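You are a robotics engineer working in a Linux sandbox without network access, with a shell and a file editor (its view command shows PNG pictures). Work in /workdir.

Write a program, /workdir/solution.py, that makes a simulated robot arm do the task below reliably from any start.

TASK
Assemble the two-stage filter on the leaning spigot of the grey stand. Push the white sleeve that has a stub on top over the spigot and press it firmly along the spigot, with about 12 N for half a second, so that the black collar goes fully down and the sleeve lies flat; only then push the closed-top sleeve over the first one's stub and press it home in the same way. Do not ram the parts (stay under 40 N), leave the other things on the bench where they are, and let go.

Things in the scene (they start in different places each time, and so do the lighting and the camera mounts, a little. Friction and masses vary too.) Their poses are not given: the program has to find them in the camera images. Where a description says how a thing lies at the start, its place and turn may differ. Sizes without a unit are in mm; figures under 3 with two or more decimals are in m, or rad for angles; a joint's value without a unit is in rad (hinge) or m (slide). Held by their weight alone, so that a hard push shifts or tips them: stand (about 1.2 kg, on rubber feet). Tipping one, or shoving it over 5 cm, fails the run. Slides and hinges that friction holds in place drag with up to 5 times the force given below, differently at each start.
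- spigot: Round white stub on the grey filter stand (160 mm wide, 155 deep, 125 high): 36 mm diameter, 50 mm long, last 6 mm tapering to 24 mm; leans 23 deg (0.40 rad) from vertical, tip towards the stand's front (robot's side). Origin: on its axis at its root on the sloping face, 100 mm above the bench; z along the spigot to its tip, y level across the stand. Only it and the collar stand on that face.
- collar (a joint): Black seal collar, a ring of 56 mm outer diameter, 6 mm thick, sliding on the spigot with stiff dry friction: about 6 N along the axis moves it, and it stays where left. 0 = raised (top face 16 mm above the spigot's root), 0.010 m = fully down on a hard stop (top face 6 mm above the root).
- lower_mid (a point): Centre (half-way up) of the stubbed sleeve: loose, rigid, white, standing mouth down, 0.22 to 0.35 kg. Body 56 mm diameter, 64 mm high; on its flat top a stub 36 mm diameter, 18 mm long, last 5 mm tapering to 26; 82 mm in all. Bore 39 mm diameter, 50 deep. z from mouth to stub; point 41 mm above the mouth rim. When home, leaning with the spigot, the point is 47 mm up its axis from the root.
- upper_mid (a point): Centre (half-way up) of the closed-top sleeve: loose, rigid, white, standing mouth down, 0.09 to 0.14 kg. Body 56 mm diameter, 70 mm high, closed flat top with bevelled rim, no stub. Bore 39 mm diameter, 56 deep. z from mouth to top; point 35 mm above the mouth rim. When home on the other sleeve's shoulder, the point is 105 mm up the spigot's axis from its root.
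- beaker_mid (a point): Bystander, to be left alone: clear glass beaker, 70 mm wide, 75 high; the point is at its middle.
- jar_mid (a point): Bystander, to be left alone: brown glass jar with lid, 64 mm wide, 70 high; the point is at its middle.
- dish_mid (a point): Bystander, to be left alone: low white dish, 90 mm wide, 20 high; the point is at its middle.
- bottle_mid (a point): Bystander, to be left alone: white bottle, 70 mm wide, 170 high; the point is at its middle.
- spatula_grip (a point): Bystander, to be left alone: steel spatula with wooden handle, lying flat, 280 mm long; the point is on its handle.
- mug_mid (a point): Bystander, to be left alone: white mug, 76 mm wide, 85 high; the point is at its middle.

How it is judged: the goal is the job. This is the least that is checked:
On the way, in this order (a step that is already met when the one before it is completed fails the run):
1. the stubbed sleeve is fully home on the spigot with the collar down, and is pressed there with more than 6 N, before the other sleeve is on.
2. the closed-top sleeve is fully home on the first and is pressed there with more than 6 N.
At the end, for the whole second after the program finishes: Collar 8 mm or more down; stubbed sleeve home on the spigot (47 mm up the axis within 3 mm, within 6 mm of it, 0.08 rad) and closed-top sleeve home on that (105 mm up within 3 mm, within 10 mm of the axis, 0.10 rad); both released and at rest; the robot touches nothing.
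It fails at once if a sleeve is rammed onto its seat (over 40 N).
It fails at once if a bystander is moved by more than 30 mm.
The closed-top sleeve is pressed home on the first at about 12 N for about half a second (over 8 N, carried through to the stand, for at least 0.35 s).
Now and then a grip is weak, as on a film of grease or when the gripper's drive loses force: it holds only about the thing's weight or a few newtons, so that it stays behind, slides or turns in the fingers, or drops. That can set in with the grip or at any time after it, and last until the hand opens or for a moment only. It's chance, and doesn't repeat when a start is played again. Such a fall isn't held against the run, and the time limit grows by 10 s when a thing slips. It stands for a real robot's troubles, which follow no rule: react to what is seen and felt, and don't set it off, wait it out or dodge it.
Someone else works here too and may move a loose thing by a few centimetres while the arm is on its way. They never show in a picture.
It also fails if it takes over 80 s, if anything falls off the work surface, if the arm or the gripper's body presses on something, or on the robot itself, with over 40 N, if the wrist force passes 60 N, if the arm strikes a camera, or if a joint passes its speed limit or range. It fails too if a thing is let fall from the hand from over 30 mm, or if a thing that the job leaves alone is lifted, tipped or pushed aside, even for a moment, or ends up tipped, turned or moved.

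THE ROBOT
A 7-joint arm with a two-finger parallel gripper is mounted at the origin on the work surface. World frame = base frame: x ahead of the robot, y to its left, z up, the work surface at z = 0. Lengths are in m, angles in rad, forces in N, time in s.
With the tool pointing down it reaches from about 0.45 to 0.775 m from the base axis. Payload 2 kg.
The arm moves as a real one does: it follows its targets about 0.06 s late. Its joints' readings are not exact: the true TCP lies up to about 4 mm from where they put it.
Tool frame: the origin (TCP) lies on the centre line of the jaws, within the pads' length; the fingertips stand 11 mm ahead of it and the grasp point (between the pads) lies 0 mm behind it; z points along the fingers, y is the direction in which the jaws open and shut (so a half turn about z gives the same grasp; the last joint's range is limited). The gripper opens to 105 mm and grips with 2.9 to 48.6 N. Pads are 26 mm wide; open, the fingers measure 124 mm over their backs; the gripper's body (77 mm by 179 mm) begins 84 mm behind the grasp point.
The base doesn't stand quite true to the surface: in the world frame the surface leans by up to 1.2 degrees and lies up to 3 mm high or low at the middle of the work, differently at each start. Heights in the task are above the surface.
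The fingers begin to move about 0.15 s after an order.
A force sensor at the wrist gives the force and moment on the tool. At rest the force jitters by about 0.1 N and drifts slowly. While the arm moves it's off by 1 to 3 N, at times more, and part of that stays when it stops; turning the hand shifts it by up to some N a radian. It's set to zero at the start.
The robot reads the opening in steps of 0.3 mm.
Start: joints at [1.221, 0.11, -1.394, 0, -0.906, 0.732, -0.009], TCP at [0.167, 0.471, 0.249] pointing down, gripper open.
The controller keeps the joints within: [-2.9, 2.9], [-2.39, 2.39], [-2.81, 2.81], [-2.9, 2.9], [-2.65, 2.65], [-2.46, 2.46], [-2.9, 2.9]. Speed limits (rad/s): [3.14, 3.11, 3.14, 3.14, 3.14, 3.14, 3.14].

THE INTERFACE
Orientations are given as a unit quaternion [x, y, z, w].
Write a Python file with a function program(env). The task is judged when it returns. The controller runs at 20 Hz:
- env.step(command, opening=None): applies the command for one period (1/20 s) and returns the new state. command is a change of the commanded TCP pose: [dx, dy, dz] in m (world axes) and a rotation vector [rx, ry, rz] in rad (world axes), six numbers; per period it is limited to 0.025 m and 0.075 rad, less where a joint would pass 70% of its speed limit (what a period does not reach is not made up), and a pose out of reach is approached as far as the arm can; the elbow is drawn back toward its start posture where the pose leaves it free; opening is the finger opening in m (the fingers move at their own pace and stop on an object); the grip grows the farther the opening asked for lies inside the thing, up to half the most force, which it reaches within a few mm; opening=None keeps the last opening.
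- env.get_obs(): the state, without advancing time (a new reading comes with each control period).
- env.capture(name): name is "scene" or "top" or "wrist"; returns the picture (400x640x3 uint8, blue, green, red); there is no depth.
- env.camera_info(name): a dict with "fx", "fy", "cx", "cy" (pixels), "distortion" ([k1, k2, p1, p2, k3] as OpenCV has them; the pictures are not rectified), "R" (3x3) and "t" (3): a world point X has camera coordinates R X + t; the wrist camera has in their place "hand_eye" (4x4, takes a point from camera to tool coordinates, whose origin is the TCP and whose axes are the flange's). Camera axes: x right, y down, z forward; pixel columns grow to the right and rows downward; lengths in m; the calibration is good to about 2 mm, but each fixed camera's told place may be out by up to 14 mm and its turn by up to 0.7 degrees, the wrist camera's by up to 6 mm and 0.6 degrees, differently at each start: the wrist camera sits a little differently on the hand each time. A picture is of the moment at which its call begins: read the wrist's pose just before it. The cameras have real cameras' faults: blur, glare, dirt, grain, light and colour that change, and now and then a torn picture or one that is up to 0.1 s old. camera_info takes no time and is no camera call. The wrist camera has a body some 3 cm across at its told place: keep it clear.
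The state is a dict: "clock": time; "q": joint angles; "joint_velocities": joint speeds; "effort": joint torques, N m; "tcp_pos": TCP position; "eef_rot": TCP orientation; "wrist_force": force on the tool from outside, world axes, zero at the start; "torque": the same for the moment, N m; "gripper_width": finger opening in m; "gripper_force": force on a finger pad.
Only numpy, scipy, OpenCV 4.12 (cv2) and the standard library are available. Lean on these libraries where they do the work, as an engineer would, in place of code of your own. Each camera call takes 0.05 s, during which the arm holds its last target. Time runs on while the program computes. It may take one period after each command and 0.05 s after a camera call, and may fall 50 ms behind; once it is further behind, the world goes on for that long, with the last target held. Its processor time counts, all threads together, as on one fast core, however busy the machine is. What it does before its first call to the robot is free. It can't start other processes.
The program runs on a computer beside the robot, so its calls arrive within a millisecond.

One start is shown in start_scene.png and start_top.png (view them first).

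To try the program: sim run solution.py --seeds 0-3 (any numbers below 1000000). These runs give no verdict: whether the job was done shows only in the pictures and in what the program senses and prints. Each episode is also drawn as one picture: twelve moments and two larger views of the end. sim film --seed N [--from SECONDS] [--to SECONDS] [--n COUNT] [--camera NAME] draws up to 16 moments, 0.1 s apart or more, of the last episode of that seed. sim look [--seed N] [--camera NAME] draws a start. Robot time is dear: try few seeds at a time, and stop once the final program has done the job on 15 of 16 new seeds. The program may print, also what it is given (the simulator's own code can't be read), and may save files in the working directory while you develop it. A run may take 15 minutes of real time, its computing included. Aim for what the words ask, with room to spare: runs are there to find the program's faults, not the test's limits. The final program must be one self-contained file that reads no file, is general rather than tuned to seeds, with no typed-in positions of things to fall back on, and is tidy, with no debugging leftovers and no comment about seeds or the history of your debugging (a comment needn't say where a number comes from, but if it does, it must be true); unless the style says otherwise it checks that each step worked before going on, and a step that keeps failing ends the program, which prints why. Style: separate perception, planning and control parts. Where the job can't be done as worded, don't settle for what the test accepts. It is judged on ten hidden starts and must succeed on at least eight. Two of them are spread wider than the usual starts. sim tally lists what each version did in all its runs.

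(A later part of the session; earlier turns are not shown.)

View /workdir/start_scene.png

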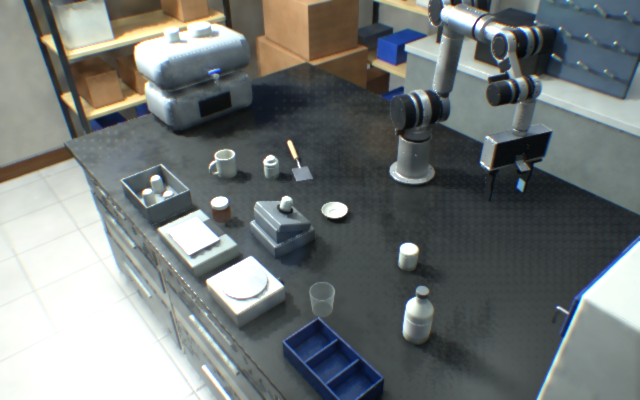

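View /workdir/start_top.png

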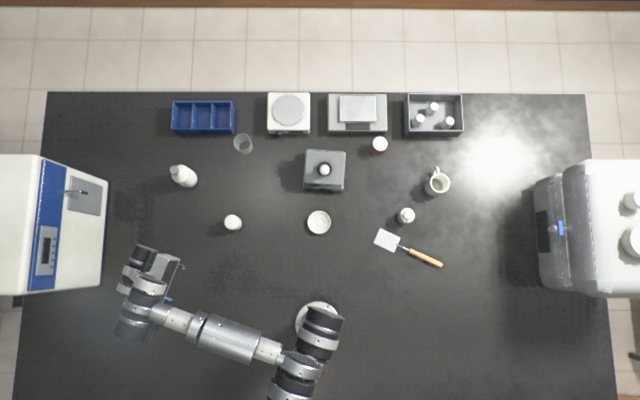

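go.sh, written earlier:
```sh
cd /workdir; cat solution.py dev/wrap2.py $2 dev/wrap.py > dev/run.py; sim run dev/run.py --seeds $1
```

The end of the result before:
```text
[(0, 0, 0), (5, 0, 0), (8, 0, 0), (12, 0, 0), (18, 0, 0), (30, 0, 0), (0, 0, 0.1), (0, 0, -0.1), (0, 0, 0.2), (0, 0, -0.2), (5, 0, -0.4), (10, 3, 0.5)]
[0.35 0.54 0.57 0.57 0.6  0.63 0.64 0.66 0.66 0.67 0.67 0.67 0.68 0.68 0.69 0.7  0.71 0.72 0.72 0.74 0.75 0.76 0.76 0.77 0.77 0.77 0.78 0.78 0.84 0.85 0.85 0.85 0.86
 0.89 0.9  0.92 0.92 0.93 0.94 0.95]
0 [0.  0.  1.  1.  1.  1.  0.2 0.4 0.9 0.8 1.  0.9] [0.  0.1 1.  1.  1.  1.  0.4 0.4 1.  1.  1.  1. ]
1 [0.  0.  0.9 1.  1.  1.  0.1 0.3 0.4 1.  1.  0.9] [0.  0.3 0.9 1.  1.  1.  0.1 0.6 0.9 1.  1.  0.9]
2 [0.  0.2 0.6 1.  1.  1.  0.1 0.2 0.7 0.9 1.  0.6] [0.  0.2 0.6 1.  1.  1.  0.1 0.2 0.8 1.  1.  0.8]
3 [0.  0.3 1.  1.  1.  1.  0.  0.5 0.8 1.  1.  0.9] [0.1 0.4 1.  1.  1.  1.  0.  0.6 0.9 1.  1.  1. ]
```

```bash
cd /workdir; PYTHONPATH=dev python3 - <<'E'
from ed import *
rep("@ tool[:3, [0, 2, 1]].T) < 0.25","@ tool[:3, [0, 2, 1]].T) < 0.3")
save()
E
cat > dev/fault.py <<'E'
_carry=Job.carry; _st=Arm.step; _F={'n':0,'t':None}
def _c(self,sleeve,goal,h):
    if sleeve is (STUBBED,CLOSED)[WHICH] and _F['n']==0: _F['n']=1;_F['t']=self.arm.clock+DELAY
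    return _carry(self,sleeve,goal,h)
def _s(self,target=None,opening=None):
    if _F['t'] is not None and self.clock>_F['t']:
        if self.clock<_F['t']+.15: opening=0.06
        else: opening=SQUEEZE;_F['t']=None;print('INJECTED DROP',self.clock,self.tool[:3,3])
    _st(self,target,opening)
Job.carry=_c;Arm.step=_s
_fl=find_lying
def find_lying(*a,**k):
    r=_fl(*a,**k);print('      lying',[(s.middle[:2].round(3),round(s.score,2)) for s in r]);return r
E
(echo "WHICH=0;DELAY=0.55"; cat dev/fault.py) > dev/f0.py; (echo "WHICH=1;DELAY=0.7"; cat dev/fault.py) > dev/f1.py
sh dev/go.sh 10 dev/f0.py; sh dev/go.sh 11 dev/f1.py
```

```text
seed 10: ran (69.02 s, 2.37 s of it while the program computed)
  peaks (forces smoothed over 0.04 s; joint_speed as a share of its limit): {'wrist_N': 14.19, 'joint_speed': 0.7}
  printed:
    data/r_24617509163.pkl
            fit stand 0.85 [596.2 -50.3 100.4] d [  1.5  -5.6   0.4   7.8   0.4 -14.6] [-2.1 -3.5 -3.5]
     10.0 s  stand at [ 0.596 -0.05   0.1  ], turned -0.21 rad
          relief 0.008
          relief 0.193
     10.0 s  closed-top sleeve at [0.516 0.14 ]
     10.0 s  stubbed sleeve at [ 0.458 -0.207]
          ends 0.80
    INJECTED DROP 16.7333 [ 0.4586 -0.2065  0.1905]
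     17.5 s  stubbed sleeve: it fell out of the fingers
            fit stubbed sleeve 0.28 [825.1 170.2  27.7] d [ -1.9  -1.8  -0.3   0.6   0.6 -35.9] 
            fit stubbed sleeve 0.73 [ 479.7 -214.4   27.7] d [   3.2    0.6   -0.3    8.9    4.4 -123. ] 
            fit stubbed sleeve 0.48 [ 431.5 -296.4   29.9] d [-1.   4.6  1.9 -1.6  2.5 82.4] 
          lying [(array([ 0.496, -0.252]), 0.73), (array([ 0.398, -0.321]), 0.48), (array([0.797, 0.202]), 0.15)]
     18.6 s  stubbed sleeve found lying at [ 0.496 -0.252]
          ends 0.74
     34.2 s  stubbed sleeve stood up again
          ends 0.70
          ends 0.69
     46.7 s  stubbed sleeve slid on to 16.2 mm
     53.2 s  stubbed sleeve pressed home: 9.4 mm of travel, 14 N at the stop, held at 14.0 N, +3.0 mm from the expected height
          ends 0.94
          ends 0.78
            fit stand 0.81 [597.9 -50.7 102.2] d [ 2.8 -0.8 -0.9  2.5 -2.4  4.7] 
     63.1 s  closed-top sleeve slid on to 70.3 mm
     67.7 s  closed-top sleeve pressed home: 0.1 mm of travel, 12 N at the stop, held at 10.9 N, +2.1 mm from the expected height
     67.7 s  both sleeves are home and released
seed 10 drawn, picture: /workdir/pics/film_20_10.png
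1 run
seed 11: stopped at 100.01 s: out of time (100.01 s, 2.64 s of it while the program computed)
  peaks (forces smoothed over 0.04 s; joint_speed as a share of its limit): {'wrist_N': 32.66, 'joint_speed': 0.61}
  printed:
    data/r_24703437898.pkl
            fit stand 0.81 [537.7 -95.7  99.5] d [  5.6   2.4  -0.5 -11.5 -27.2   8.4] [-4.3  1.7 -2.9]
     10.0 s  stand at [ 0.538 -0.096  0.1  ], turned -0.29 rad
          relief 0.098
          relief 0.009
     10.0 s  stubbed sleeve at [0.493 0.264]
     10.0 s  closed-top sleeve at [ 0.417 -0.231]
          ends 0.84
          ends 0.73
     22.9 s  stubbed sleeve slid on to 18.2 mm
     29.4 s  stubbed sleeve pressed home: 9.2 mm of travel, 13 N at the stop, held at 13.2 N, +2.5 mm from the expected height
          ends 0.86
    INJECTED DROP 35.2 [ 0.4176 -0.2309  0.2267]
     36.0 s  closed-top sleeve: it fell out of the fingers
            fit closed-top sleeve 0.46 [ 321.7 -252.2   28.2] d [ -0.2   2.6   0.2  -0.6   0.2 -53.3] 
            fit closed-top sleeve 0.54 [ 593.8 -342.    28.1] d [ -1.    0.1   0.1   0.2   0.5 -26.2] 
          lying [(array([ 0.33, -0.22]), 0.69), (array([ 0.562, -0.334]), 0.34)]
     37.6 s  closed-top sleeve found standing at [ 0.542 -0.316]
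          ends 0.77
          ends 0.67
     54.1 s  closed-top sleeve: it jammed on the end of its pin
          ends 0.85
          ends 0.67
     71.1 s  closed-top sleeve: it jammed on the end of its pin
          ends 0.88
          ends 0.69
     87.6 s  closed-top sleeve: it jammed on the end of its pin
          ends 0.84
          ends 0.67
seed 11 drawn, picture: /workdir/pics/film_21_11.png
1 run
```

```bash
cd /workdir; python3 dev/show.py data/r_24703437898.pkl 34 60; cp a.png b.png; python3 dev/show.py data/r_24617509163.pkl 15 42; sim film --seed 10 --from 16 --to 35 --n 16
```

View /workdir/b.png

View /workdir/a.png

```text
picture: /workdir/pics/part_0_10.png
```

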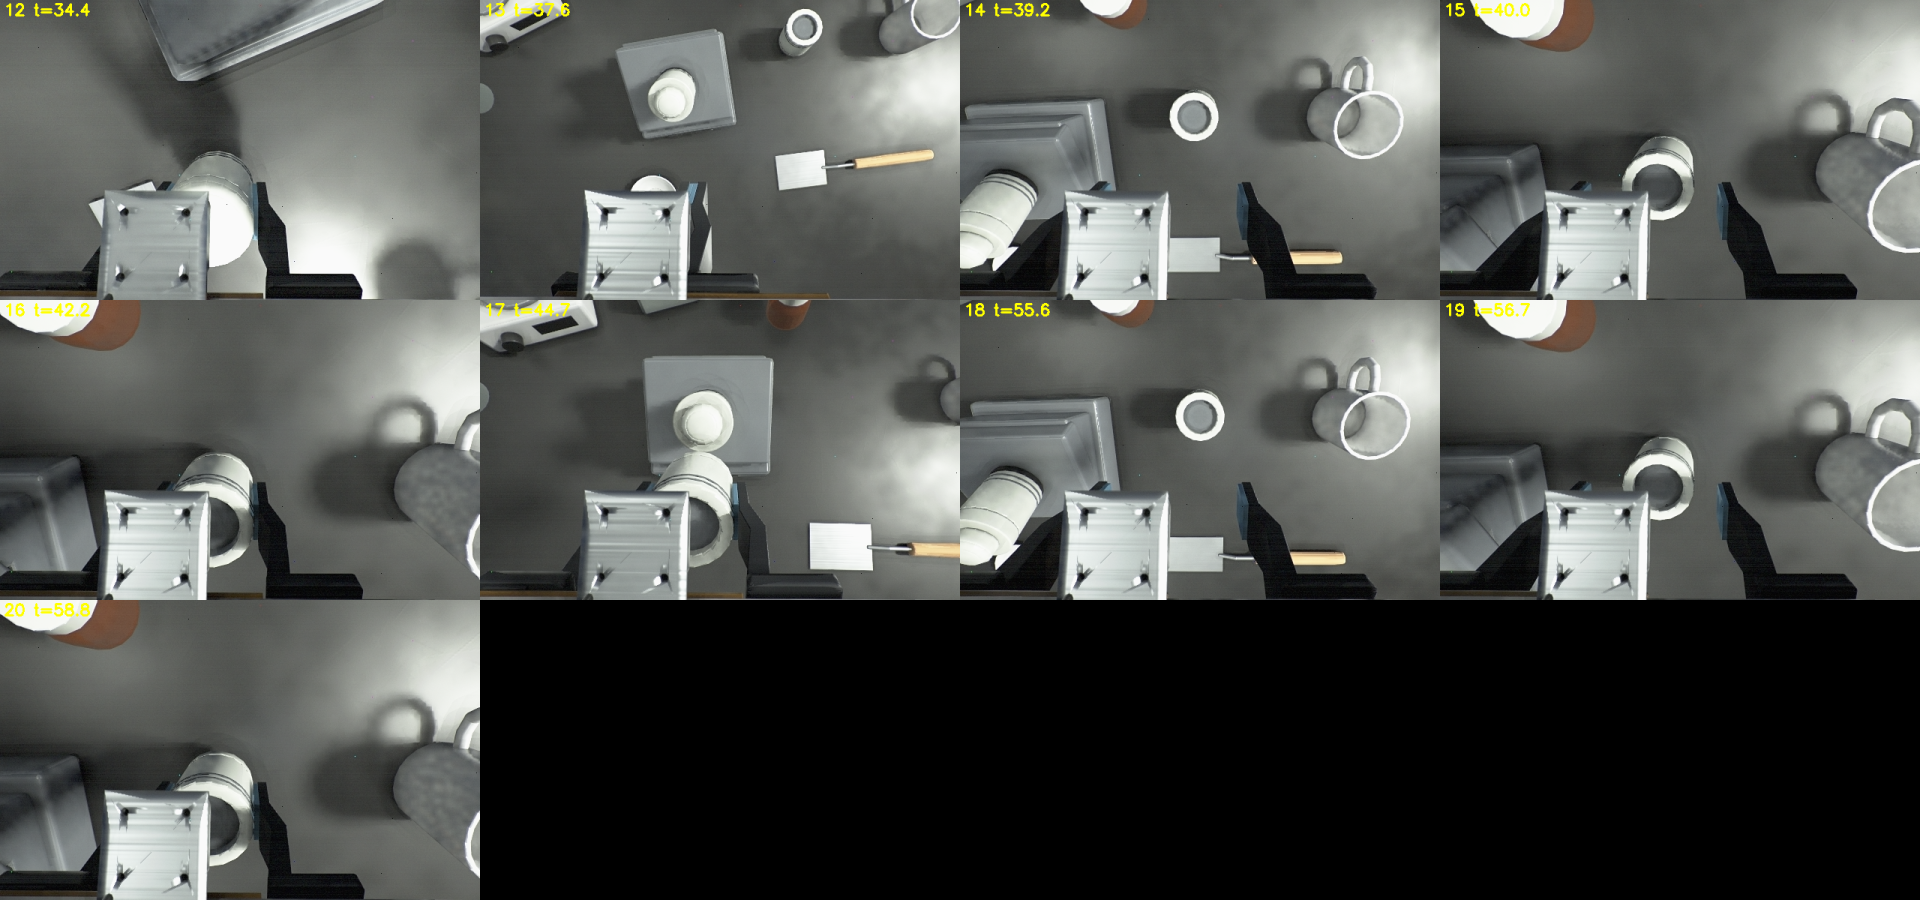

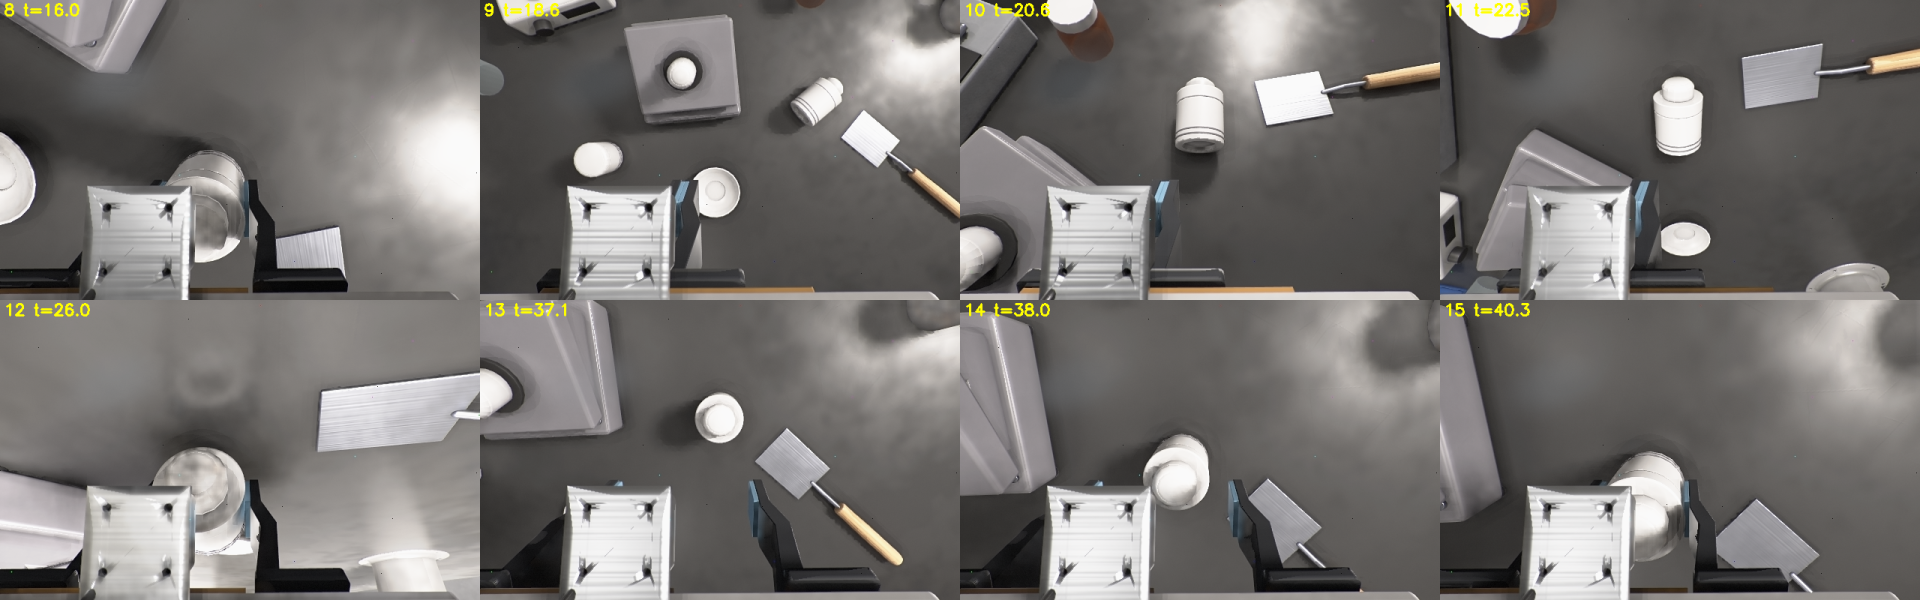

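```bash
cd /workdir; python3 dev/tr.py data/r_24703437898.pkl 46.2 49.3 2 | cut -c1-100; python3 dev/tr.py data/r_24617509163.pkl 26 35 8 | cut -c1-100
```

View /workdir/pics/part_0_10.png

```text
46.24 cmd [ 0.00  0.00  0.00] pos [ 0.00  0.00  0.00] F [ 3.19  0.87  0.23] M [ 0.00  0.38  0.04] w 
46.34 cmd [ 0.00 -0.00  1.00] pos [-0.77  0.21  1.54] F [  3.26   1.67 -20.06] M [-0.29  0.67  0.06]
46.44 cmd [ 0.02  0.01  1.00] pos [-0.83  0.20  1.56] F [  3.79   1.69 -20.15] M [-0.30  0.74  0.05]
46.54 cmd [ 0.05  0.05  1.00] pos [-0.83  0.20  1.56] F [  3.82   1.63 -20.20] M [-0.31  0.79  0.06]
46.64 cmd [ 0.07  0.07  1.00] pos [-0.84  0.20  1.55] F [  3.83   1.68 -20.10] M [-0.30  0.77  0.06]
46.74 cmd [ 0.10  0.10  1.00] pos [-0.82  0.20  1.56] F [  3.69   1.75 -20.05] M [-0.30  0.76  0.05]
46.84 cmd [ 0.13  0.14  1.00] pos [-0.91  0.21  1.56] F [  3.96   1.73 -19.72] M [-0.30  0.82  0.06]
46.94 cmd [ 0.19  0.18  1.00] pos [-0.99  0.23  1.57] F [  4.14   1.46 -17.95] M [-0.25  0.82  0.06]
47.04 cmd [ 0.26  0.21  1.00] pos [-1.02  0.24  1.57] F [  4.19   1.44 -17.75] M [-0.25  0.82  0.06]
47.14 cmd [ 0.33  0.25  1.00] pos [-1.04  0.24  1.57] F [  4.31   1.44 -17.64] M [-0.23  0.86  0.06]
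47.24 cmd [ 0.40  0.29  1.00] pos [-1.06  0.24  1.57] F [  4.17   1.51 -17.52] M [-0.23  0.86  0.05]
47.34 cmd [ 0.50  0.33  1.00] pos [-1.08  0.24  1.57] F [  4.50   1.48 -17.44] M [-0.24  0.89  0.03]
47.44 cmd [ 0.61  0.38  1.00] pos [-1.10  0.25  1.57] F [  4.47   1.50 -17.39] M [-0.23  0.90  0.03]
47.54 cmd [ 0.72  0.43  1.00] pos [-1.12  0.26  1.64] F [  4.18   1.56 -19.99] M [-0.24  0.80  0.04]
47.64 cmd [ 0.79  0.47  1.00] pos [-1.20  0.29  1.65] F [  4.42   1.51 -20.71] M [-0.25  0.83  0.05]
47.74 cmd [ 0.88  0.51  1.00] pos [-1.21  0.29  1.67] F [  4.13   1.51 -21.79] M [-0.26  0.85  0.05]
47.84 cmd [ 0.95  0.55  1.00] pos [-1.23  0.31  1.68] F [  4.37   1.52 -22.43] M [-0.24  0.88  0.06]
47.94 cmd [ 1.03  0.59  1.00] pos [-1.30  0.31  1.72] F [  4.17   1.50 -22.65] M [-0.24  0.79  0.06]
48.04 cmd [ 1.10  0.62  1.00] pos [-1.31  0.32  1.73] F [  4.22   1.47 -23.29] M [-0.23  0.81  0.05]
48.14 cmd [ 1.17  0.66  1.00] pos [-1.34  0.33  1.75] F [  4.26   1.57 -23.97] M [-0.23  0.83  0.05]
48.24 cmd [ 1.25  0.69  1.00] pos [-1.35  0.34  1.77] F [  4.08   1.47 -24.28] M [-0.18  0.81  0.06]
48.34 cmd [ 1.27  0.70  0.82] pos [-1.38  0.34  1.79] F [  4.14   1.08 -25.16] M [-0.15  0.80  0.06]
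48.44 cmd [ 1.14  0.64 -1.68] pos [-1.36  0.33  1.73] F [  4.39   1.08 -18.48] M [-0.10  0.83  0.03]
48.54 cmd [ 0.81  0.48 -8.51] pos [-0.96  0.08  0.25] F [ 2.51  1.70  1.08] M [-0.02  0.31  0.01] w 
48.64 cmd [  0.36   0.26 -17.50] pos [ 4.64 -1.61 -5.18] F [ 3.86  0.96  0.67] M [ 0.02  0.47  0.03]
48.74 cmd [  0.03   0.09 -24.33] pos [  3.76  -2.59 -15.22] F [ 3.27  0.20  0.35] M [ 0.01  0.39  0.
48.84 cmd [ -0.10   0.03 -26.83] pos [  0.78  -2.30 -22.73] F [ 2.83  0.96 -0.28] M [ 0.01  0.38  0.
48.94 cmd [ -0.10   0.02 -27.00] pos [  0.70  -1.66 -24.31] F [ 3.12  0.95  0.45] M [ 0.01  0.38  0.
49.04 cmd [ -0.10   0.02 -27.00] pos [  1.15  -1.18 -24.32] F [ 3.19  1.02  0.40] M [-0.02  0.40  0.
49.14 cmd [ -0.35  -0.42 -26.88] pos [  1.33  -0.94 -24.34] F [ 3.07  0.96  0.67] M [ 0.01  0.40  0.
49.24 cmd [ -3.97  -6.88 -25.15] pos [  0.05  -1.17 -25.49] F [ 3.69  2.07 -0.41] M [-0.10  0.45  0.
26.07 cmd [ 0.00  0.00  0.00] pos [ 0.00  0.00  0.00] F [-1.21  2.77  1.81] M [ 0.03 -0.87 -0.08] w 
26.47 cmd [ 59.53  -0.18 -64.31] pos [ 52.01   1.23 -54.96] F [-1.77  1.77  1.26] M [ 0.05 -0.89 -0.
26.87 cmd [ 127.44   -0.40 -137.67] pos [ 125.59    0.64 -136.24] F [-2.13  1.93  1.99] M [ 0.04 -0.
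27.27 cmd [ 129.41   -0.52 -139.82] pos [ 134.88   -0.28 -146.71] F [-2.12  3.12  2.32] M [ 0.10 -0.
27.67 cmd [ 129.40   -0.64 -139.83] pos [ 135.90   -0.83 -145.22] F [-1.53  2.08  1.21] M [ 0.20  0.
28.07 cmd [ 129.39   -0.75 -139.84] pos [ 135.38   -1.40 -144.41] F [-1.91  2.36  1.90] M [ 0.34  0.
28.47 cmd [ 109.51   -0.77 -118.38] pos [ 124.05   -2.36 -133.71] F [-1.15  2.57  0.45] M [ 0.42  0.
28.87 cmd [ 31.82  -0.54 -34.45] pos [ 48.68   2.06 -52.54] F [-1.14  3.12  0.90] M [ 0.45  0.76  0.
29.27 cmd [ 2.55 -0.45 -2.83] pos [ 16.82   7.50 -18.19] F [-2.37  1.87  0.92] M [ 0.43  0.63  0.57]
29.67 cmd [ 2.55 -0.45 -2.83] pos [ 14.97   6.82 -11.93] F [-1.74  2.21  1.86] M [ 0.46  0.74  0.50]
30.07 cmd [-5.98 -5.51  2.51] pos [  9.72   2.92 -14.19] F [-2.81  1.98  0.23] M [ 0.40  0.62  0.60]
30.47 cmd [-9.11 -7.37  4.47] pos [ 7.11  0.53 -5.08] F [-1.96  2.33  1.83] M [ 0.47  0.76  0.50] w 
30.87 cmd [-12.78  -7.36   8.43] pos [ 4.66  2.11 -6.78] F [-2.11  2.55  1.54] M [ 0.45  0.75  0.49]
31.27 cmd [-17.67  -7.34  13.72] pos [-0.42  2.92 -4.62] F [-2.10  2.53  1.57] M [ 0.48  0.74  0.48]
31.67 cmd [-22.56  -7.33  19.00] pos [-5.88  1.72  1.95] F [-1.39  2.89  1.70] M [ 0.45  0.73  0.48]
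32.07 cmd [-24.40  -7.32  20.98] pos [-7.59  2.77  5.66] F [-0.41  2.65 -0.58] M [ 0.27  0.41  0.29]
32.47 cmd [-22.81  -7.90  20.27] pos [-7.84  1.49  8.79] F [-0.33  2.68 -1.08] M [ 0.24  0.38  0.31]
32.87 cmd [ 30.04 -27.35  -3.32] pos [10.89 -0.97  0.61] F [-0.98  3.02  0.09] M [ 0.29  0.44  0.31]
33.27 cmd [ 39.63 -30.87  -7.60] pos [20.92 -8.89 -7.40] F [-0.11  2.41 -0.24] M [ 0.27  0.42  0.31]
33.67 cmd [ 48.85 -35.41 -10.11] pos [26.73 -8.60 -5.86] F [-0.62  2.81 -0.68] M [ 0.27  0.44  0.31]
34.07 cmd [ 70.40 -46.02 -15.96] pos [ 52.21 -23.20 -15.96] F [-0.42  2.35 -0.63] M [ 0.27  0.43  0.
34.47 cmd [109.80 -46.14 -58.53] pos [ 71.35 -22.16 -37.08] F [ 0.27  2.77 -0.95] M [ 0.25  0.40  0.
34.87 cmd [ 177.04  -44.62 -128.02] pos [ 97.95 -24.16 -49.47] F [-0.92  2.59 -0.77] M [ 0.27  0.43
```

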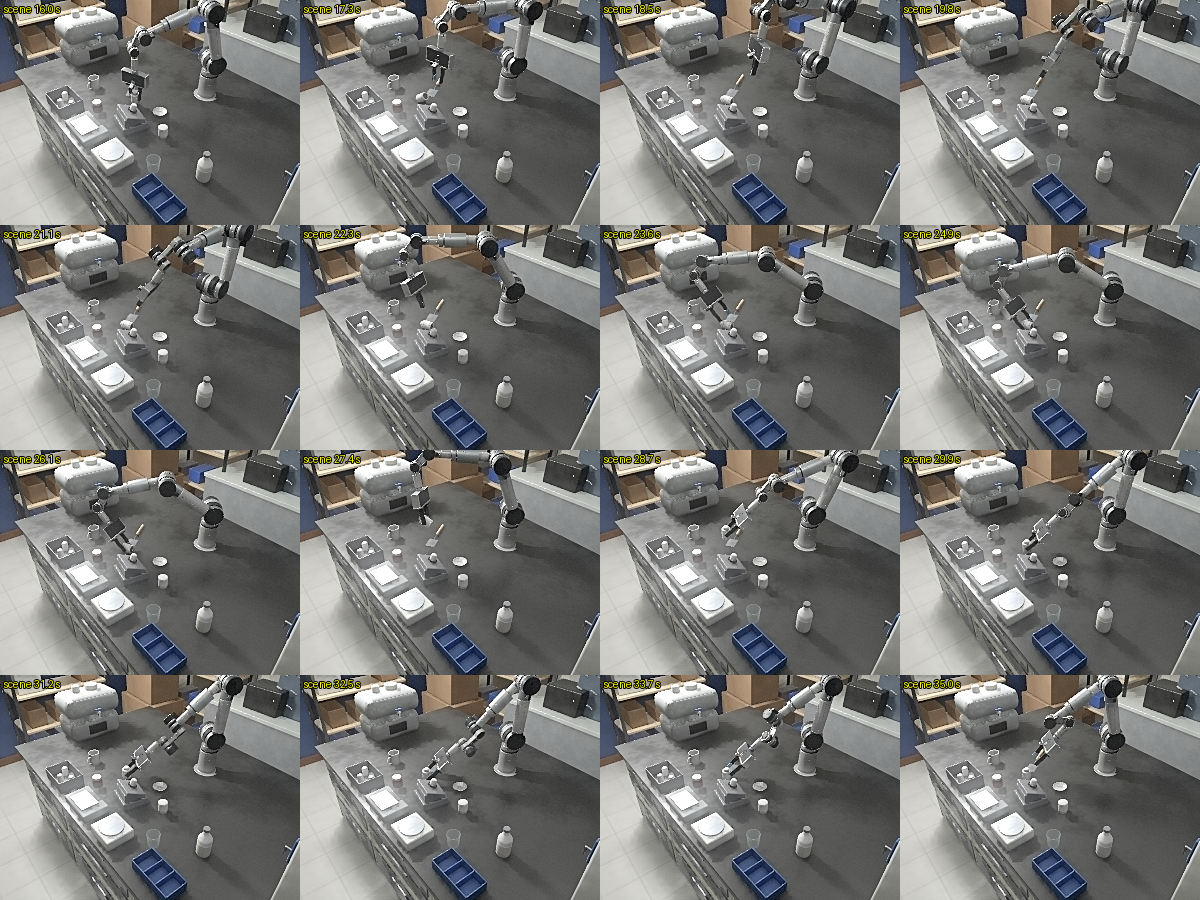

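```bash
cd /workdir; PYTHONPATH=dev python3 - <<'E'
from ed import *
rep('''(side * (jaw + 1), side * (jaw + 11)), (-84, 12)),
''','''(side * (jaw + 1), side * (jaw + 11)), (-20, 12)),
                  ((-14, 14), (side * (jaw + 1), side * (jaw + 15)), (-84, -20)),
''')
rep('''def is_upright(place):
    return place[2, 2] > 0.9
''','''def mouth_up_pose(shape, middle):
    return pose([*middle[:2], shape.height], turn([0, np.pi, 0]))


def posture(place):
    return "standing" if place[2, 2] > 0.7 else "mouth up" if place[2, 2] < -0.7 else "lying"
''')
rep('''def find_in_hand''','''def shows_bore(shape, place, views):
    """Whether what looks like a standing sleeve has a dark hole in its top."""
    disc = grid(26 * MM, 1.5 * MM)
    radius = np.linalg.norm(disc, axis=1)
    ratios = []
    for view in views:
        sighting = view.search(shape, place, grid(9 * MM, 1 * MM))
        pixels = view.project(apply(sighting.place, disc + shape.height * UP))[None]
        if view.sees(pixels).mean() > 0.9:
            values = sample(view.grey, pixels)[0]
            ratios.append(np.median(values[radius < 16 * MM]) / np.median(values[abs(radius - 24 * MM) < 2 * MM]))
    return bool(ratios) and np.median(ratios) < 0.8


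def find_in_hand''')
between("def overreach(tool)","def yaws_near",'''def hand_cost(world, tool, sleeve):
    """Penalty for too little room, for awkward reach, and for lining the hand up with the forearm."""
    clearance = world.clearance(apply(tool, HAND_POINTS), sleeve)
    reach = np.linalg.norm(apply(tool, -HAND_LENGTH * UP) - SHOULDER)
    outward = tool[:2, 2] @ unit(tool[:2, 3])
    return (100 * max(25 * MM - clearance, 0) + 200 * max(0.28 - reach, reach - 0.78, 0)
            + 4 * max(outward - 0.45, 0))


''')
between("def plan_lying_grasp","def over_spigot",'''def plan_slanted_grasp(world, sleeve):
    """A grasp of a fallen sleeve, slanted so that the hand can give it a quarter turn."""
    place = world.sleeves[sleeve]
    point = apply(place, GRASP_HEIGHT * UP)
    if posture(place) == "lying":
        approaches = [(bearing(-side * place[:3, 2]), side) for side in (1, -1)]    # towards the mouth
    else:
        approaches = [(yaw, side) for yaw in yaws_near(point) for side in (1, -1)]
    options = []
    for yaw, side in approaches:
        if abs(yaw - bearing(point)) < 2.2:
            for tilt in (0.9, 0.78, 0.6, 0.45, 0.3):
                tool = pose(point, hand_rotation(yaw, side * tilt))
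                options.append((hand_cost(world, tool, sleeve) + abs(tilt - 0.78) + 0.1 * abs(yaw), tool))
    return min(options, key=lambda option: option[0])[1]


def plan_set_down(world, sleeve, held, near, yaw_now):
    """The hand pose that puts the held sleeve on a free spot near the given point.

    It is stood up if the hand can tilt that far, and otherwise laid on its side.
    """
    tilt, height = np.arctan2(-held[0, 2], -held[2, 2]), GRASP_HEIGHT
    laying = abs(tilt) > np.pi / 2
    if laying:
        tilt, height = tilt - np.sign(tilt) * np.pi / 2, SLEEVE_RADIUS
    grasped = apply(held, GRASP_HEIGHT * UP)
    body = apply(held, sleeve.hull[::6])
    options = []
    for spot in np.array([*near[:2], height]) + grid(0.12, 0.06):
        if 0.42 < np.hypot(*spot[:2]) < 0.72 and spot[0] < 0.64:
            for yaw in yaws_near(spot)[::2]:
                rotation = hand_rotation(yaw, tilt)
                tool = pose(spot - rotation @ grasped, rotation)
                cost = hand_cost(world, tool, sleeve) + 3 * gap(spot, near) + 0.15 * abs(yaw - yaw_now)
                cost += 200 * max(30 * MM - world.clearance(apply(tool, body), sleeve), 0)
                if laying:      # it will be gripped again from the other side
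                    cost += hand_cost(world, pose(spot, hand_rotation(yaw, -tilt)), sleeve)
                options.append((cost, tool))
    if not options:
        raise Failure(f"no room to put the {sleeve.name} down")
    return min(options, key=lambda option: option[0])[1]


''')
between("def body_points","# ======","")
rep("        self.rings = np.vstack(rings)\n","        self.rings = np.vstack(rings)\n        self.hull = np.c_[self.rings[:, :2] * (self.rings[:, 2:3] + 2 * MM), self.rings[:, 3]]\n")
rep("view.cover(body_points(sleeve, view.tool @ held))","view.cover(apply(view.tool @ held, sleeve.hull))")
between("        for _ in range(40):\n            if not self.feel","    def drive_home",'''        for _ in range(30):
            if not self.feel(axis, mouth, stage.seat - 5 * MM, speed_at) or mouth() < stage.seat + 7 * MM:
                return True
            self.creep(axis, np.clip((6.0 - self.force @ axis) * 1.5 * MM, -8 * MM, 4 * MM), slack=1.0)
        return mouth() < stage.tip - 12 * MM

''')
rep('''            if not is_upright(self.world.sleeves[sleeve]):
                self.stand_up(sleeve)
''','''            while posture(self.world.sleeves[sleeve]) != "standing":
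                self.turn_over(sleeve)
''')
rep('''                world.sleeves[sleeve] = found.place
                posture = "standing" if is_upright(found.place) else "lying"
                self.say(f"{sleeve.name} found {posture} at {found.middle[:2].round(3)}")
''','''                place = found.place
                if posture(place) == "standing" and shows_bore(sleeve, place, views):
                    place = mouth_up_pose(sleeve, found.middle)
                world.sleeves[sleeve] = place
                self.say(f"{sleeve.name} found {posture(place)} at {found.middle[:2].round(3)}")
''')
rep('''        self.sight_upright(sleeve, self.look_at(grasp[:3, 3], heading(grasp), OPEN, distance=0.34, tilt=0.0))
        for _ in range(3):
            grasp = plan_upright_grasp(world, sleeve)
            arm.move(at_height(grasp, sleeve.height + FINGERTIP + 18 * MM), opening=OPEN)
''','''        if gap(grasp[:3, 3], arm.target[:3, 3]) > 0.1:
            self.sight_upright(sleeve, self.look_at(grasp[:3, 3], heading(grasp), OPEN, distance=0.34, tilt=0.0))
        for _ in range(3):
            grasp = plan_upright_grasp(world, sleeve)
            hover = at_height(grasp, sleeve.height + FINGERTIP + 18 * MM)
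            arm.move(*route(arm.target, hover, hover[2, 3]), opening=OPEN)
''')
between("    def set_down(","    def put_on",'''    def set_down(self, sleeve, held, near, uncertainty=12 * MM):
        """Put the held sleeve on the bench by touch, let go and back away."""
        arm = self.arm
        goal = plan_set_down(self.world, sleeve, held, near, heading(arm.target))
        staying = gap(goal[:3, 3], arm.target[:3, 3]) < 30 * MM
        self.carry(sleeve, shifted(goal, uncertainty * UP), 0.09 if staying else TRAVEL_HEIGHT)
        arm.tare()
        arm.feel(UP, lambda: arm.tool[2, 3] - goal[2, 3], -10 * MM, lambda _: 18 * MM)
        self.world.sleeves[sleeve] = goal @ held
        arm.grip(OPEN)
        arm.move(shifted(arm.target, 50 * MM * UP - 30 * MM * arm.target[:3, 2]), speed=0.25)

    def turn_over(self, sleeve):
        """Give a fallen sleeve a quarter turn: from mouth up to lying, or from lying to standing."""
        if posture(self.world.sleeves[sleeve]) == "lying":
            self.sight_lying(sleeve)
        else:
            self.sight_mouth_up(sleeve)
        grasp = plan_slanted_grasp(self.world, sleeve)
        back = shifted(grasp, 40 * MM * UP - 35 * MM * grasp[:3, 2])
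        self.arm.move(*route(self.arm.target, back, 0.2), opening=OPEN)
        try:
            self.set_down(sleeve, self.take(sleeve, grasp), grasp[:3, 3])
        except Setback:
            self.world.sleeves.pop(sleeve, None)
            raise
        self.say(f"{sleeve.name} is {posture(self.world.sleeves[sleeve])} now")

''')
rep('''    def sight_stand''','''    def sight_mouth_up(self, sleeve):
        known = self.world.sleeves.pop(sleeve)
        view = self.look_at(known[:3, 3], bearing(known[:3, 3]))
        found = fit(sleeve, view.search(sleeve, known, grid(30 * MM, 1.5 * MM)).place, [view], UPRIGHT_SPREAD)
        if found.score < 0.45:
            raise Setback("it is not where it seemed to be")
        self.world.sleeves[sleeve] = found.place

    def sight_stand''')
rep('''        known = self.world.sleeves.pop(sleeve)
        found = view.search(sleeve, known, grid(8''','''        known = pose(self.world.sleeves.pop(sleeve)[:3, 3])
        found = view.search(sleeve, known, grid(8''')
save()
E
cat >> dev/wrap2.py <<'E'
_sb=shows_bore
def shows_bore(*a):
    r=_sb(*a);print('      bore',r);return r
E
cat >> dev/fault.py <<'E'
_sl=Job.sight_lying
def _sl2(self,s):
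    global fit
    f0=fit
    def f(*a,**k):
        r=f0(*a,**k);print('      end test %.2f'%r.score,r.place[:3,2].round(2));return r
    fit=f
    try: _sl(self,s)
    finally: fit=f0
Job.sight_lying=_sl2
E
(echo "WHICH=1;DELAY=0.7"; cat dev/fault.py) > dev/f1.py;  sh dev/go.sh 11-13 dev/f1.py
```

```text
seed 11: stopped at 39.26 s: the force at the wrist passed 60 N (39.26 s, 2.48 s of it while the program computed)
  peaks (forces smoothed over 0.04 s; joint_speed as a share of its limit): {'wrist_N': 65.05, 'joint_speed': 0.61}
  printed:
    data/r_24924868671.pkl
            fit stand 0.81 [537.8 -95.9  99.8] d [  5.6   0.7  -0.2 -13.7 -28.5   8.4] [-4.4  2.  -3.1]
     10.0 s  stand at [ 0.538 -0.096  0.1  ], turned -0.29 rad
          relief 0.096
          relief 0.010
     10.0 s  stubbed sleeve at [0.493 0.263]
     10.0 s  closed-top sleeve at [ 0.416 -0.232]
          ends 0.85
          ends 0.69
     22.7 s  stubbed sleeve slid on to 18.1 mm
     29.3 s  stubbed sleeve pressed home: 9.5 mm of travel, 13 N at the stop, held at 13.0 N, +1.8 mm from the expected height
          ends 0.88
    INJECTED DROP 35.1833 [ 0.4189 -0.2301  0.227 ]
     35.9 s  closed-top sleeve: it fell out of the fingers
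            fit closed-top sleeve 0.48 [ 321.7 -253.7   28.7] d [ 2.2  0.6  0.7  1.5 -0.4 32.9] 
          lying [(array([ 0.521, -0.249]), 0.94), (array([ 0.328, -0.221]), 0.53)]
     37.6 s  closed-top sleeve found lying at [ 0.521 -0.249]
seed 12: ran (65.38 s, 2.28 s of it while the program computed)
  peaks (forces smoothed over 0.04 s; joint_speed as a share of its limit): {'wrist_N': 13.82, 'joint_speed': 0.66}
  printed:
    data/r_24926363583.pkl
            fit stand 0.89 [537.5  -2.3 103.3] d [ -2.8  -1.4   3.3 -18.2   5.3   0.2] [ 1.4 -1.3 -2.4]
     10.1 s  stand at [ 0.538 -0.002  0.103], turned -0.20 rad
          relief 0.010
          relief 0.149
     10.1 s  closed-top sleeve at [0.472 0.258]
     10.1 s  stubbed sleeve at [ 0.574 -0.208]
          ends 0.80
            fit stubbed sleeve 0.51 [469.8  14.8 158.3] d [ 0.  -0.1  0.9  4.3  1.1  1.6] 
          ends 0.65
     22.6 s  stubbed sleeve slid on to 21.2 mm
     29.4 s  stubbed sleeve pressed home: 6.6 mm of travel, 14 N at the stop, held at 13.8 N, +1.4 mm from the expected height
          ends 0.90
    INJECTED DROP 34.6 [0.473  0.2561 0.2438]
     35.4 s  closed-top sleeve: it fell out of the fingers
            fit closed-top sleeve 0.37 [ 308.3 -233.5   28.2] d [ 0.  -1.3  0.2 -0.2 -0.2  8.2] 
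            fit closed-top sleeve 0.36 [177.5 437.2  28.2] d [ -0.7   1.2   0.2  -0.    0.1 -20.1] 
          lying [(array([0.546, 0.359]), 0.95), (array([ 0.335, -0.258]), 0.02), (array([0.213, 0.446]), 0.0)]
     36.4 s  closed-top sleeve found lying at [0.546 0.359]
          end test 0.73 [-0.51 -0.86  0.01]
          end test 0.95 [0.51 0.86 0.01]
            fit closed-top sleeve 0.52 [528.3 331.   47.3] d [-0.4  0.8 -1.5 -0.7  0.4  0.7] 
          ends 0.85
     49.0 s  closed-top sleeve is standing now
            fit closed-top sleeve 0.50 [547.1 360.7  20.5] d [ -0.2  -0.9   1.3 -14.2   2.2  -0. ] 
          ends 0.34
            fit closed-top sleeve 0.42 [454.1  18.5 191.4] d [-0.4  2.2 -1.2  9.2  3.3  3.5] 
          ends 0.54
     59.3 s  closed-top sleeve slid on to 69.1 mm
     64.1 s  closed-top sleeve pressed home: 0.1 mm of travel, 12 N at the stop, held at 10.8 N, +0.2 mm from the expected height
     64.1 s  both sleeves are home and released
seed 13: ran (72.6 s, 3.55 s of it while the program computed)
  peaks (forces smoothed over 0.04 s; joint_speed as a share of its limit): {'wrist_N': 42.56, 'joint_speed': 0.71}; upsets: ['lower_stage was moved 32 mm at 12.4 s']
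  printed:
    data/r_24926341615.pkl
            fit stand 0.89 [621.9  26.3 102.2] d [-2.4  4.1  2.2  4.7 -6.8 48.7] [ 0.1  2.1 -1. ]
     10.3 s  stand at [0.622 0.026 0.102], turned -0.15 rad
          relief 0.009
          relief 0.123
     10.3 s  closed-top sleeve at [0.452 0.411]
     10.3 s  stubbed sleeve at [ 0.547 -0.163]
          ends 0.69
          ends 0.80
     22.8 s  stubbed sleeve slid on to 18.4 mm
     31.1 s  stubbed sleeve pressed home: 9.1 mm of travel, 14 N at the stop, held at 14.4 N, +0.0 mm from the expected height
          ends 0.91
    INJECTED DROP 36.65 [0.4495 0.4092 0.2293]
     37.4 s  closed-top sleeve: it fell out of the fingers
            fit closed-top sleeve 0.95 [508.5 540.8  29.5] d [   4.    -1.5    1.5   -3.2    1.1 -119.4] 
            fit closed-top sleeve 0.34 [781.  213.7  28. ] d [  0.5   0.7   0.   -0.3   0.  -28. ] 
            fit closed-top sleeve 0.39 [365.3  54.3  28. ] d [ 2.3 -0.4  0.   0.1  0.1 39.4] 
          lying [(array([0.496, 0.508]), 0.95), (array([0.345, 0.085]), 0.21), (array([0.78 , 0.179]), 0.07)]
     38.9 s  closed-top sleeve found lying at [0.496 0.508]
          end test 0.72 [-0.37 -0.93  0.  ]
          end test 0.75 [0.37 0.93 0.01]
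     45.7 s  closed-top sleeve: the fingers touched something on the way in
            fit closed-top sleeve 0.68 [507.7 540.4  29. ] d [   4.6    0.6    1.    -0.7    0.2 -114.8] 
          lying [(array([0.493, 0.506]), 0.85)]
     47.5 s  closed-top sleeve found lying at [0.493 0.506]
          end test 0.70 [-0.36 -0.93  0.01]
          end test 0.74 [0.37 0.93 0.01]
     54.3 s  closed-top sleeve: the fingers touched something on the way in
            fit closed-top sleeve 0.65 [507.8 540.5  28.9] d [   4.8    3.2    0.9   -0.2    0.1 -118.2] 
          lying [(array([0.493, 0.506]), 0.85)]
     56.1 s  closed-top sleeve found lying at [0.493 0.506]
          end test 0.71 [-0.36 -0.93  0.01]
          end test 0.75 [0.37 0.93 0.01]
     62.8 s  closed-top sleeve: the fingers touched something on the way in
            fit closed-top sleeve 0.65 [507.9 540.5  28.8] d [   4.8    3.2    0.8    0.2   -0.  -118.6] 
          lying [(array([0.493, 0.506]), 0.85)]
     64.5 s  closed-top sleeve found lying at [0.493 0.506]
          end test 0.71 [-0.36 -0.93  0.01]
          end test 0.75 [0.37 0.93 0.01]
     71.3 s  closed-top sleeve: the fingers touched something on the way in
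     71.3 s  stopped: the closed-top sleeve is not home after 5 attempts
seed 11 drawn, picture: /workdir/pics/film_24_11.png
seed 12 drawn, picture: /workdir/pics/film_24_12.png
seed 13 drawn, picture: /workdir/pics/film_24_13.png
3 run
```

```bash
cd /workdir; sim film --seed 11 --from 37.5 --to 39.3 --n 4; sim film --seed 13 --from 42 --to 45.6 --n 12;python3 dev/show.py data/r_24926341615.pkl 36 48; python3 dev/tr.py data/r_24926341615.pkl 43.4 45.4 2 | cut -c1-120;python3 dev/tr.py data/r_24926341615.pkl 26.5 30.5 3 | cut -c1-90
```

View /workdir/a.png

```text
picture: /workdir/pics/part_1_11.png
picture: /workdir/pics/part_2_13.png
43.42 cmd [ 0.00  0.00  0.00] pos [ 0.00  0.00  0.00] F [-1.12 -0.56 -0.03] M [-0.01 -0.30  0.01] w 0.5 g 0.0
43.52 cmd [ 0.00  0.00  0.00] pos [-1.70  0.18  3.29] F [-0.64 -0.30 -1.47] M [ 0.00 -0.22  0.02] w 0.5 g 0.0
43.62 cmd [ 0.00  0.00  0.00] pos [-1.21  0.30  2.66] F [-1.59  0.07 -0.56] M [-0.03 -0.27  0.02] w 0.5 g 0.0
43.73 cmd [ 0.00  0.00  0.00] pos [-0.73 -0.07  1.62] F [-1.38 -0.04 -0.44] M [-0.00 -0.27  0.01] w 0.5 g 0.0
43.88 cmd [ 0.16  0.00 -0.44] pos [-0.68 -0.02  1.71] F [-1.26 -0.48 -0.06] M [-0.00 -0.26  0.01] w 0.5 g 0.0
43.98 cmd [ 1.60 -1.90 -3.79] pos [-0.27  0.07  0.76] F [-1.46 -0.40  0.11] M [ 0.02 -0.28  0.01] w 0.5 g 0.0
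44.08 cmd [ 0.67 -7.36  0.75] pos [-2.14 -3.14 -0.22] F [-1.34  0.20 -2.02] M [-0.07 -0.26  0.00] w 11.1 g 0.0
44.17 cmd [ -7.89 -11.37  26.06] pos [-5.26 -9.63  9.13] F [-0.27 -0.51 -3.33] M [ 0.04 -0.17  0.00] w 27.7 g 0.0
44.27 cmd [-19.56 -11.82  58.78] pos [-13.62 -12.66  36.65] F [-0.47 -0.54 -1.93] M [ 0.02 -0.20  0.02] w 45.1 g 0.0
44.38 cmd [-26.20 -11.84  77.31] pos [-22.42 -12.03  66.30] F [-1.44  0.47  1.45] M [-0.01 -0.27  0.00] w 62.5 g 0.0
44.48 cmd [-27.51 -11.84  80.98] pos [-26.64 -11.81  77.87] F [-1.22 -0.46  0.47] M [ 0.00 -0.25 -0.01] w 79.9 g 0.0
44.58 cmd [-27.51 -11.84  80.98] pos [-27.20 -10.89  81.49] F [-0.80  0.81 -0.82] M [-0.11 -0.23 -0.01] w 88.7 g 0.4
44.67 cmd [-27.51 -11.84  80.98] pos [-27.37 -11.05  81.72] F [-0.12  1.72 -1.65] M [-0.26 -0.11  0.02] w 89.7 g 0.8
44.77 cmd [-27.74 -11.84  82.09] pos [-27.84 -12.01  82.03] F [-0.13  1.91 -2.47] M [-0.26 -0.11 -0.00] w 90.0 g 0.9
44.88 cmd [-28.90 -11.85  87.68] pos [-29.14 -12.86  83.97] F [-0.03  2.45 -2.12] M [-0.25 -0.03  0.04] w 90.0 g 0.9
44.98 cmd [-30.98 -11.87  97.74] pos [-32.11 -13.83  90.49] F [-0.64  2.38 -2.80] M [-0.27 -0.15 -0.02] w 90.0 g 1.4
45.08 cmd [-32.08 -11.87 103.05] pos [-33.75 -13.72  97.32] F [ 11.78   9.99 -43.77] M [ 1.03  1.57  0.54] w 90.0 g 22.5
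45.17 cmd [-31.25 -11.87  99.06] pos [-33.69 -13.90  97.22] F [  5.95   3.66 -30.03] M [ 1.09  0.62  0.26] w 90.0 g 16.3
45.27 cmd [-29.30 -11.85  89.63] pos [-32.44 -13.66  96.12] F [-2.25 -0.20 -1.05] M [ 0.07 -0.33 -0.06] w 90.0 g 1.2
45.38 cmd [-27.82 -11.84  82.46] pos [-29.28 -13.10  90.81] F [-1.04  0.19 -0.79] M [-0.02 -0.19  0.01] w 90.0 g 0.0
26.50 cmd [ 0.00  0.00  0.00] pos [ 0.00  0.00  0.00] F [ 0.17  2.18 -6.57] M [-0.02  0.50
26.65 cmd [ 0.00 -0.00  1.05] pos [-0.08  0.07  0.27] F [ 0.72  1.66 -9.34] M [ 0.04  0.65
26.80 cmd [ 0.00 -0.00  2.10] pos [-0.14  0.20  1.10] F [ 0.98  1.05 -9.41] M [ 0.19  0.75
26.95 cmd [ 0.00 -0.00  3.15] pos [-0.18  0.29  1.98] F [ 1.34  1.06 -9.52] M [ 0.29  0.78
27.10 cmd [ 0.01 -0.00  4.20] pos [-0.16  0.07  3.19] F [ 1.29  1.82 -9.59] M [ 0.04  0.78
27.25 cmd [ 0.01 -0.00  5.25] pos [-0.17  0.09  4.24] F [ 1.07  1.90 -9.47] M [ 0.07  0.77
27.40 cmd [ 0.01 -0.00  6.30] pos [-0.14  0.09  5.30] F [ 1.33  1.96 -9.57] M [ 0.09  0.80
27.55 cmd [ 0.01 -0.00  7.17] pos [-0.11  0.10  6.35] F [ 1.15  1.59 -9.47] M [ 0.07  0.76
27.70 cmd [ 0.01 -0.00  7.70] pos [-0.11  0.10  6.93] F [ 1.23  1.67 -9.24] M [ 0.07  0.76
27.85 cmd [ 0.01 -0.00  8.22] pos [-0.11  0.10  7.44] F [ 0.98  1.73 -9.40] M [ 0.08  0.78
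28.00 cmd [ 0.01 -0.00  8.75] pos [-0.09  0.11  7.97] F [ 1.34  1.65 -9.57] M [ 0.08  0.78
28.15 cmd [ 0.01 -0.00  9.27] pos [-0.08  0.12  8.50] F [ 1.25  1.42 -9.40] M [ 0.09  0.77
28.30 cmd [ 0.01 -0.00  9.80] pos [-0.08  0.12  9.02] F [ 1.20  1.53 -9.46] M [ 0.08  0.78
28.45 cmd [ 0.01 -0.00  9.97] pos [-0.14  0.13  9.12] F [  1.83   1.45 -13.59] M [ 0.10  0
28.60 cmd [ 0.01 -0.00  9.86] pos [-0.13  0.14  9.13] F [  1.65   1.37 -13.64] M [ 0.10  0
28.75 cmd [ 0.01 -0.00  9.54] pos [-0.13  0.14  9.12] F [  1.68   1.41 -13.77] M [ 0.11  0
28.90 cmd [ 0.01 -0.00  9.20] pos [-0.14  0.14  9.11] F [  1.75   1.50 -13.63] M [ 0.10  0
29.05 cmd [ 0.01 -0.00  8.87] pos [-0.14  0.14  9.12] F [  1.61   1.40 -13.65] M [ 0.11  0
29.20 cmd [ 0.01 -0.00  8.54] pos [-0.13  0.14  9.12] F [  1.88   1.45 -13.76] M [ 0.09  0
29.35 cmd [ 0.01 -0.00  8.21] pos [-0.13  0.14  9.12] F [  1.72   1.38 -13.62] M [ 0.09  0
29.50 cmd [ 0.01 -0.00  7.88] pos [-0.14  0.14  9.12] F [  1.70   1.37 -13.63] M [ 0.10  0
29.65 cmd [ 0.01 -0.00  7.57] pos [-0.14  0.14  9.12] F [  1.97   1.50 -13.60] M [ 0.12  0
29.80 cmd [ 0.01 -0.00  7.23] pos [-0.13  0.14  9.12] F [  1.75   1.49 -13.58] M [ 0.08  0
29.95 cmd [ 0.01 -0.00  6.91] pos [-0.14  0.14  9.12] F [  1.53   1.50 -13.68] M [ 0.10  0
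30.10 cmd [ 0.01 -0.00  6.58] pos [-0.14  0.14  9.12] F [  1.81   1.55 -13.67] M [ 0.11  0
30.25 cmd [ 0.01 -0.00  6.25] pos [-0.13  0.14  9.12] F [  1.70   1.48 -13.64] M [ 0.10  0
30.40 cmd [ 0.01 -0.00  5.72] pos [-0.14  0.14  9.12] F [  1.67   1.52 -13.62] M [ 0.10  0
```

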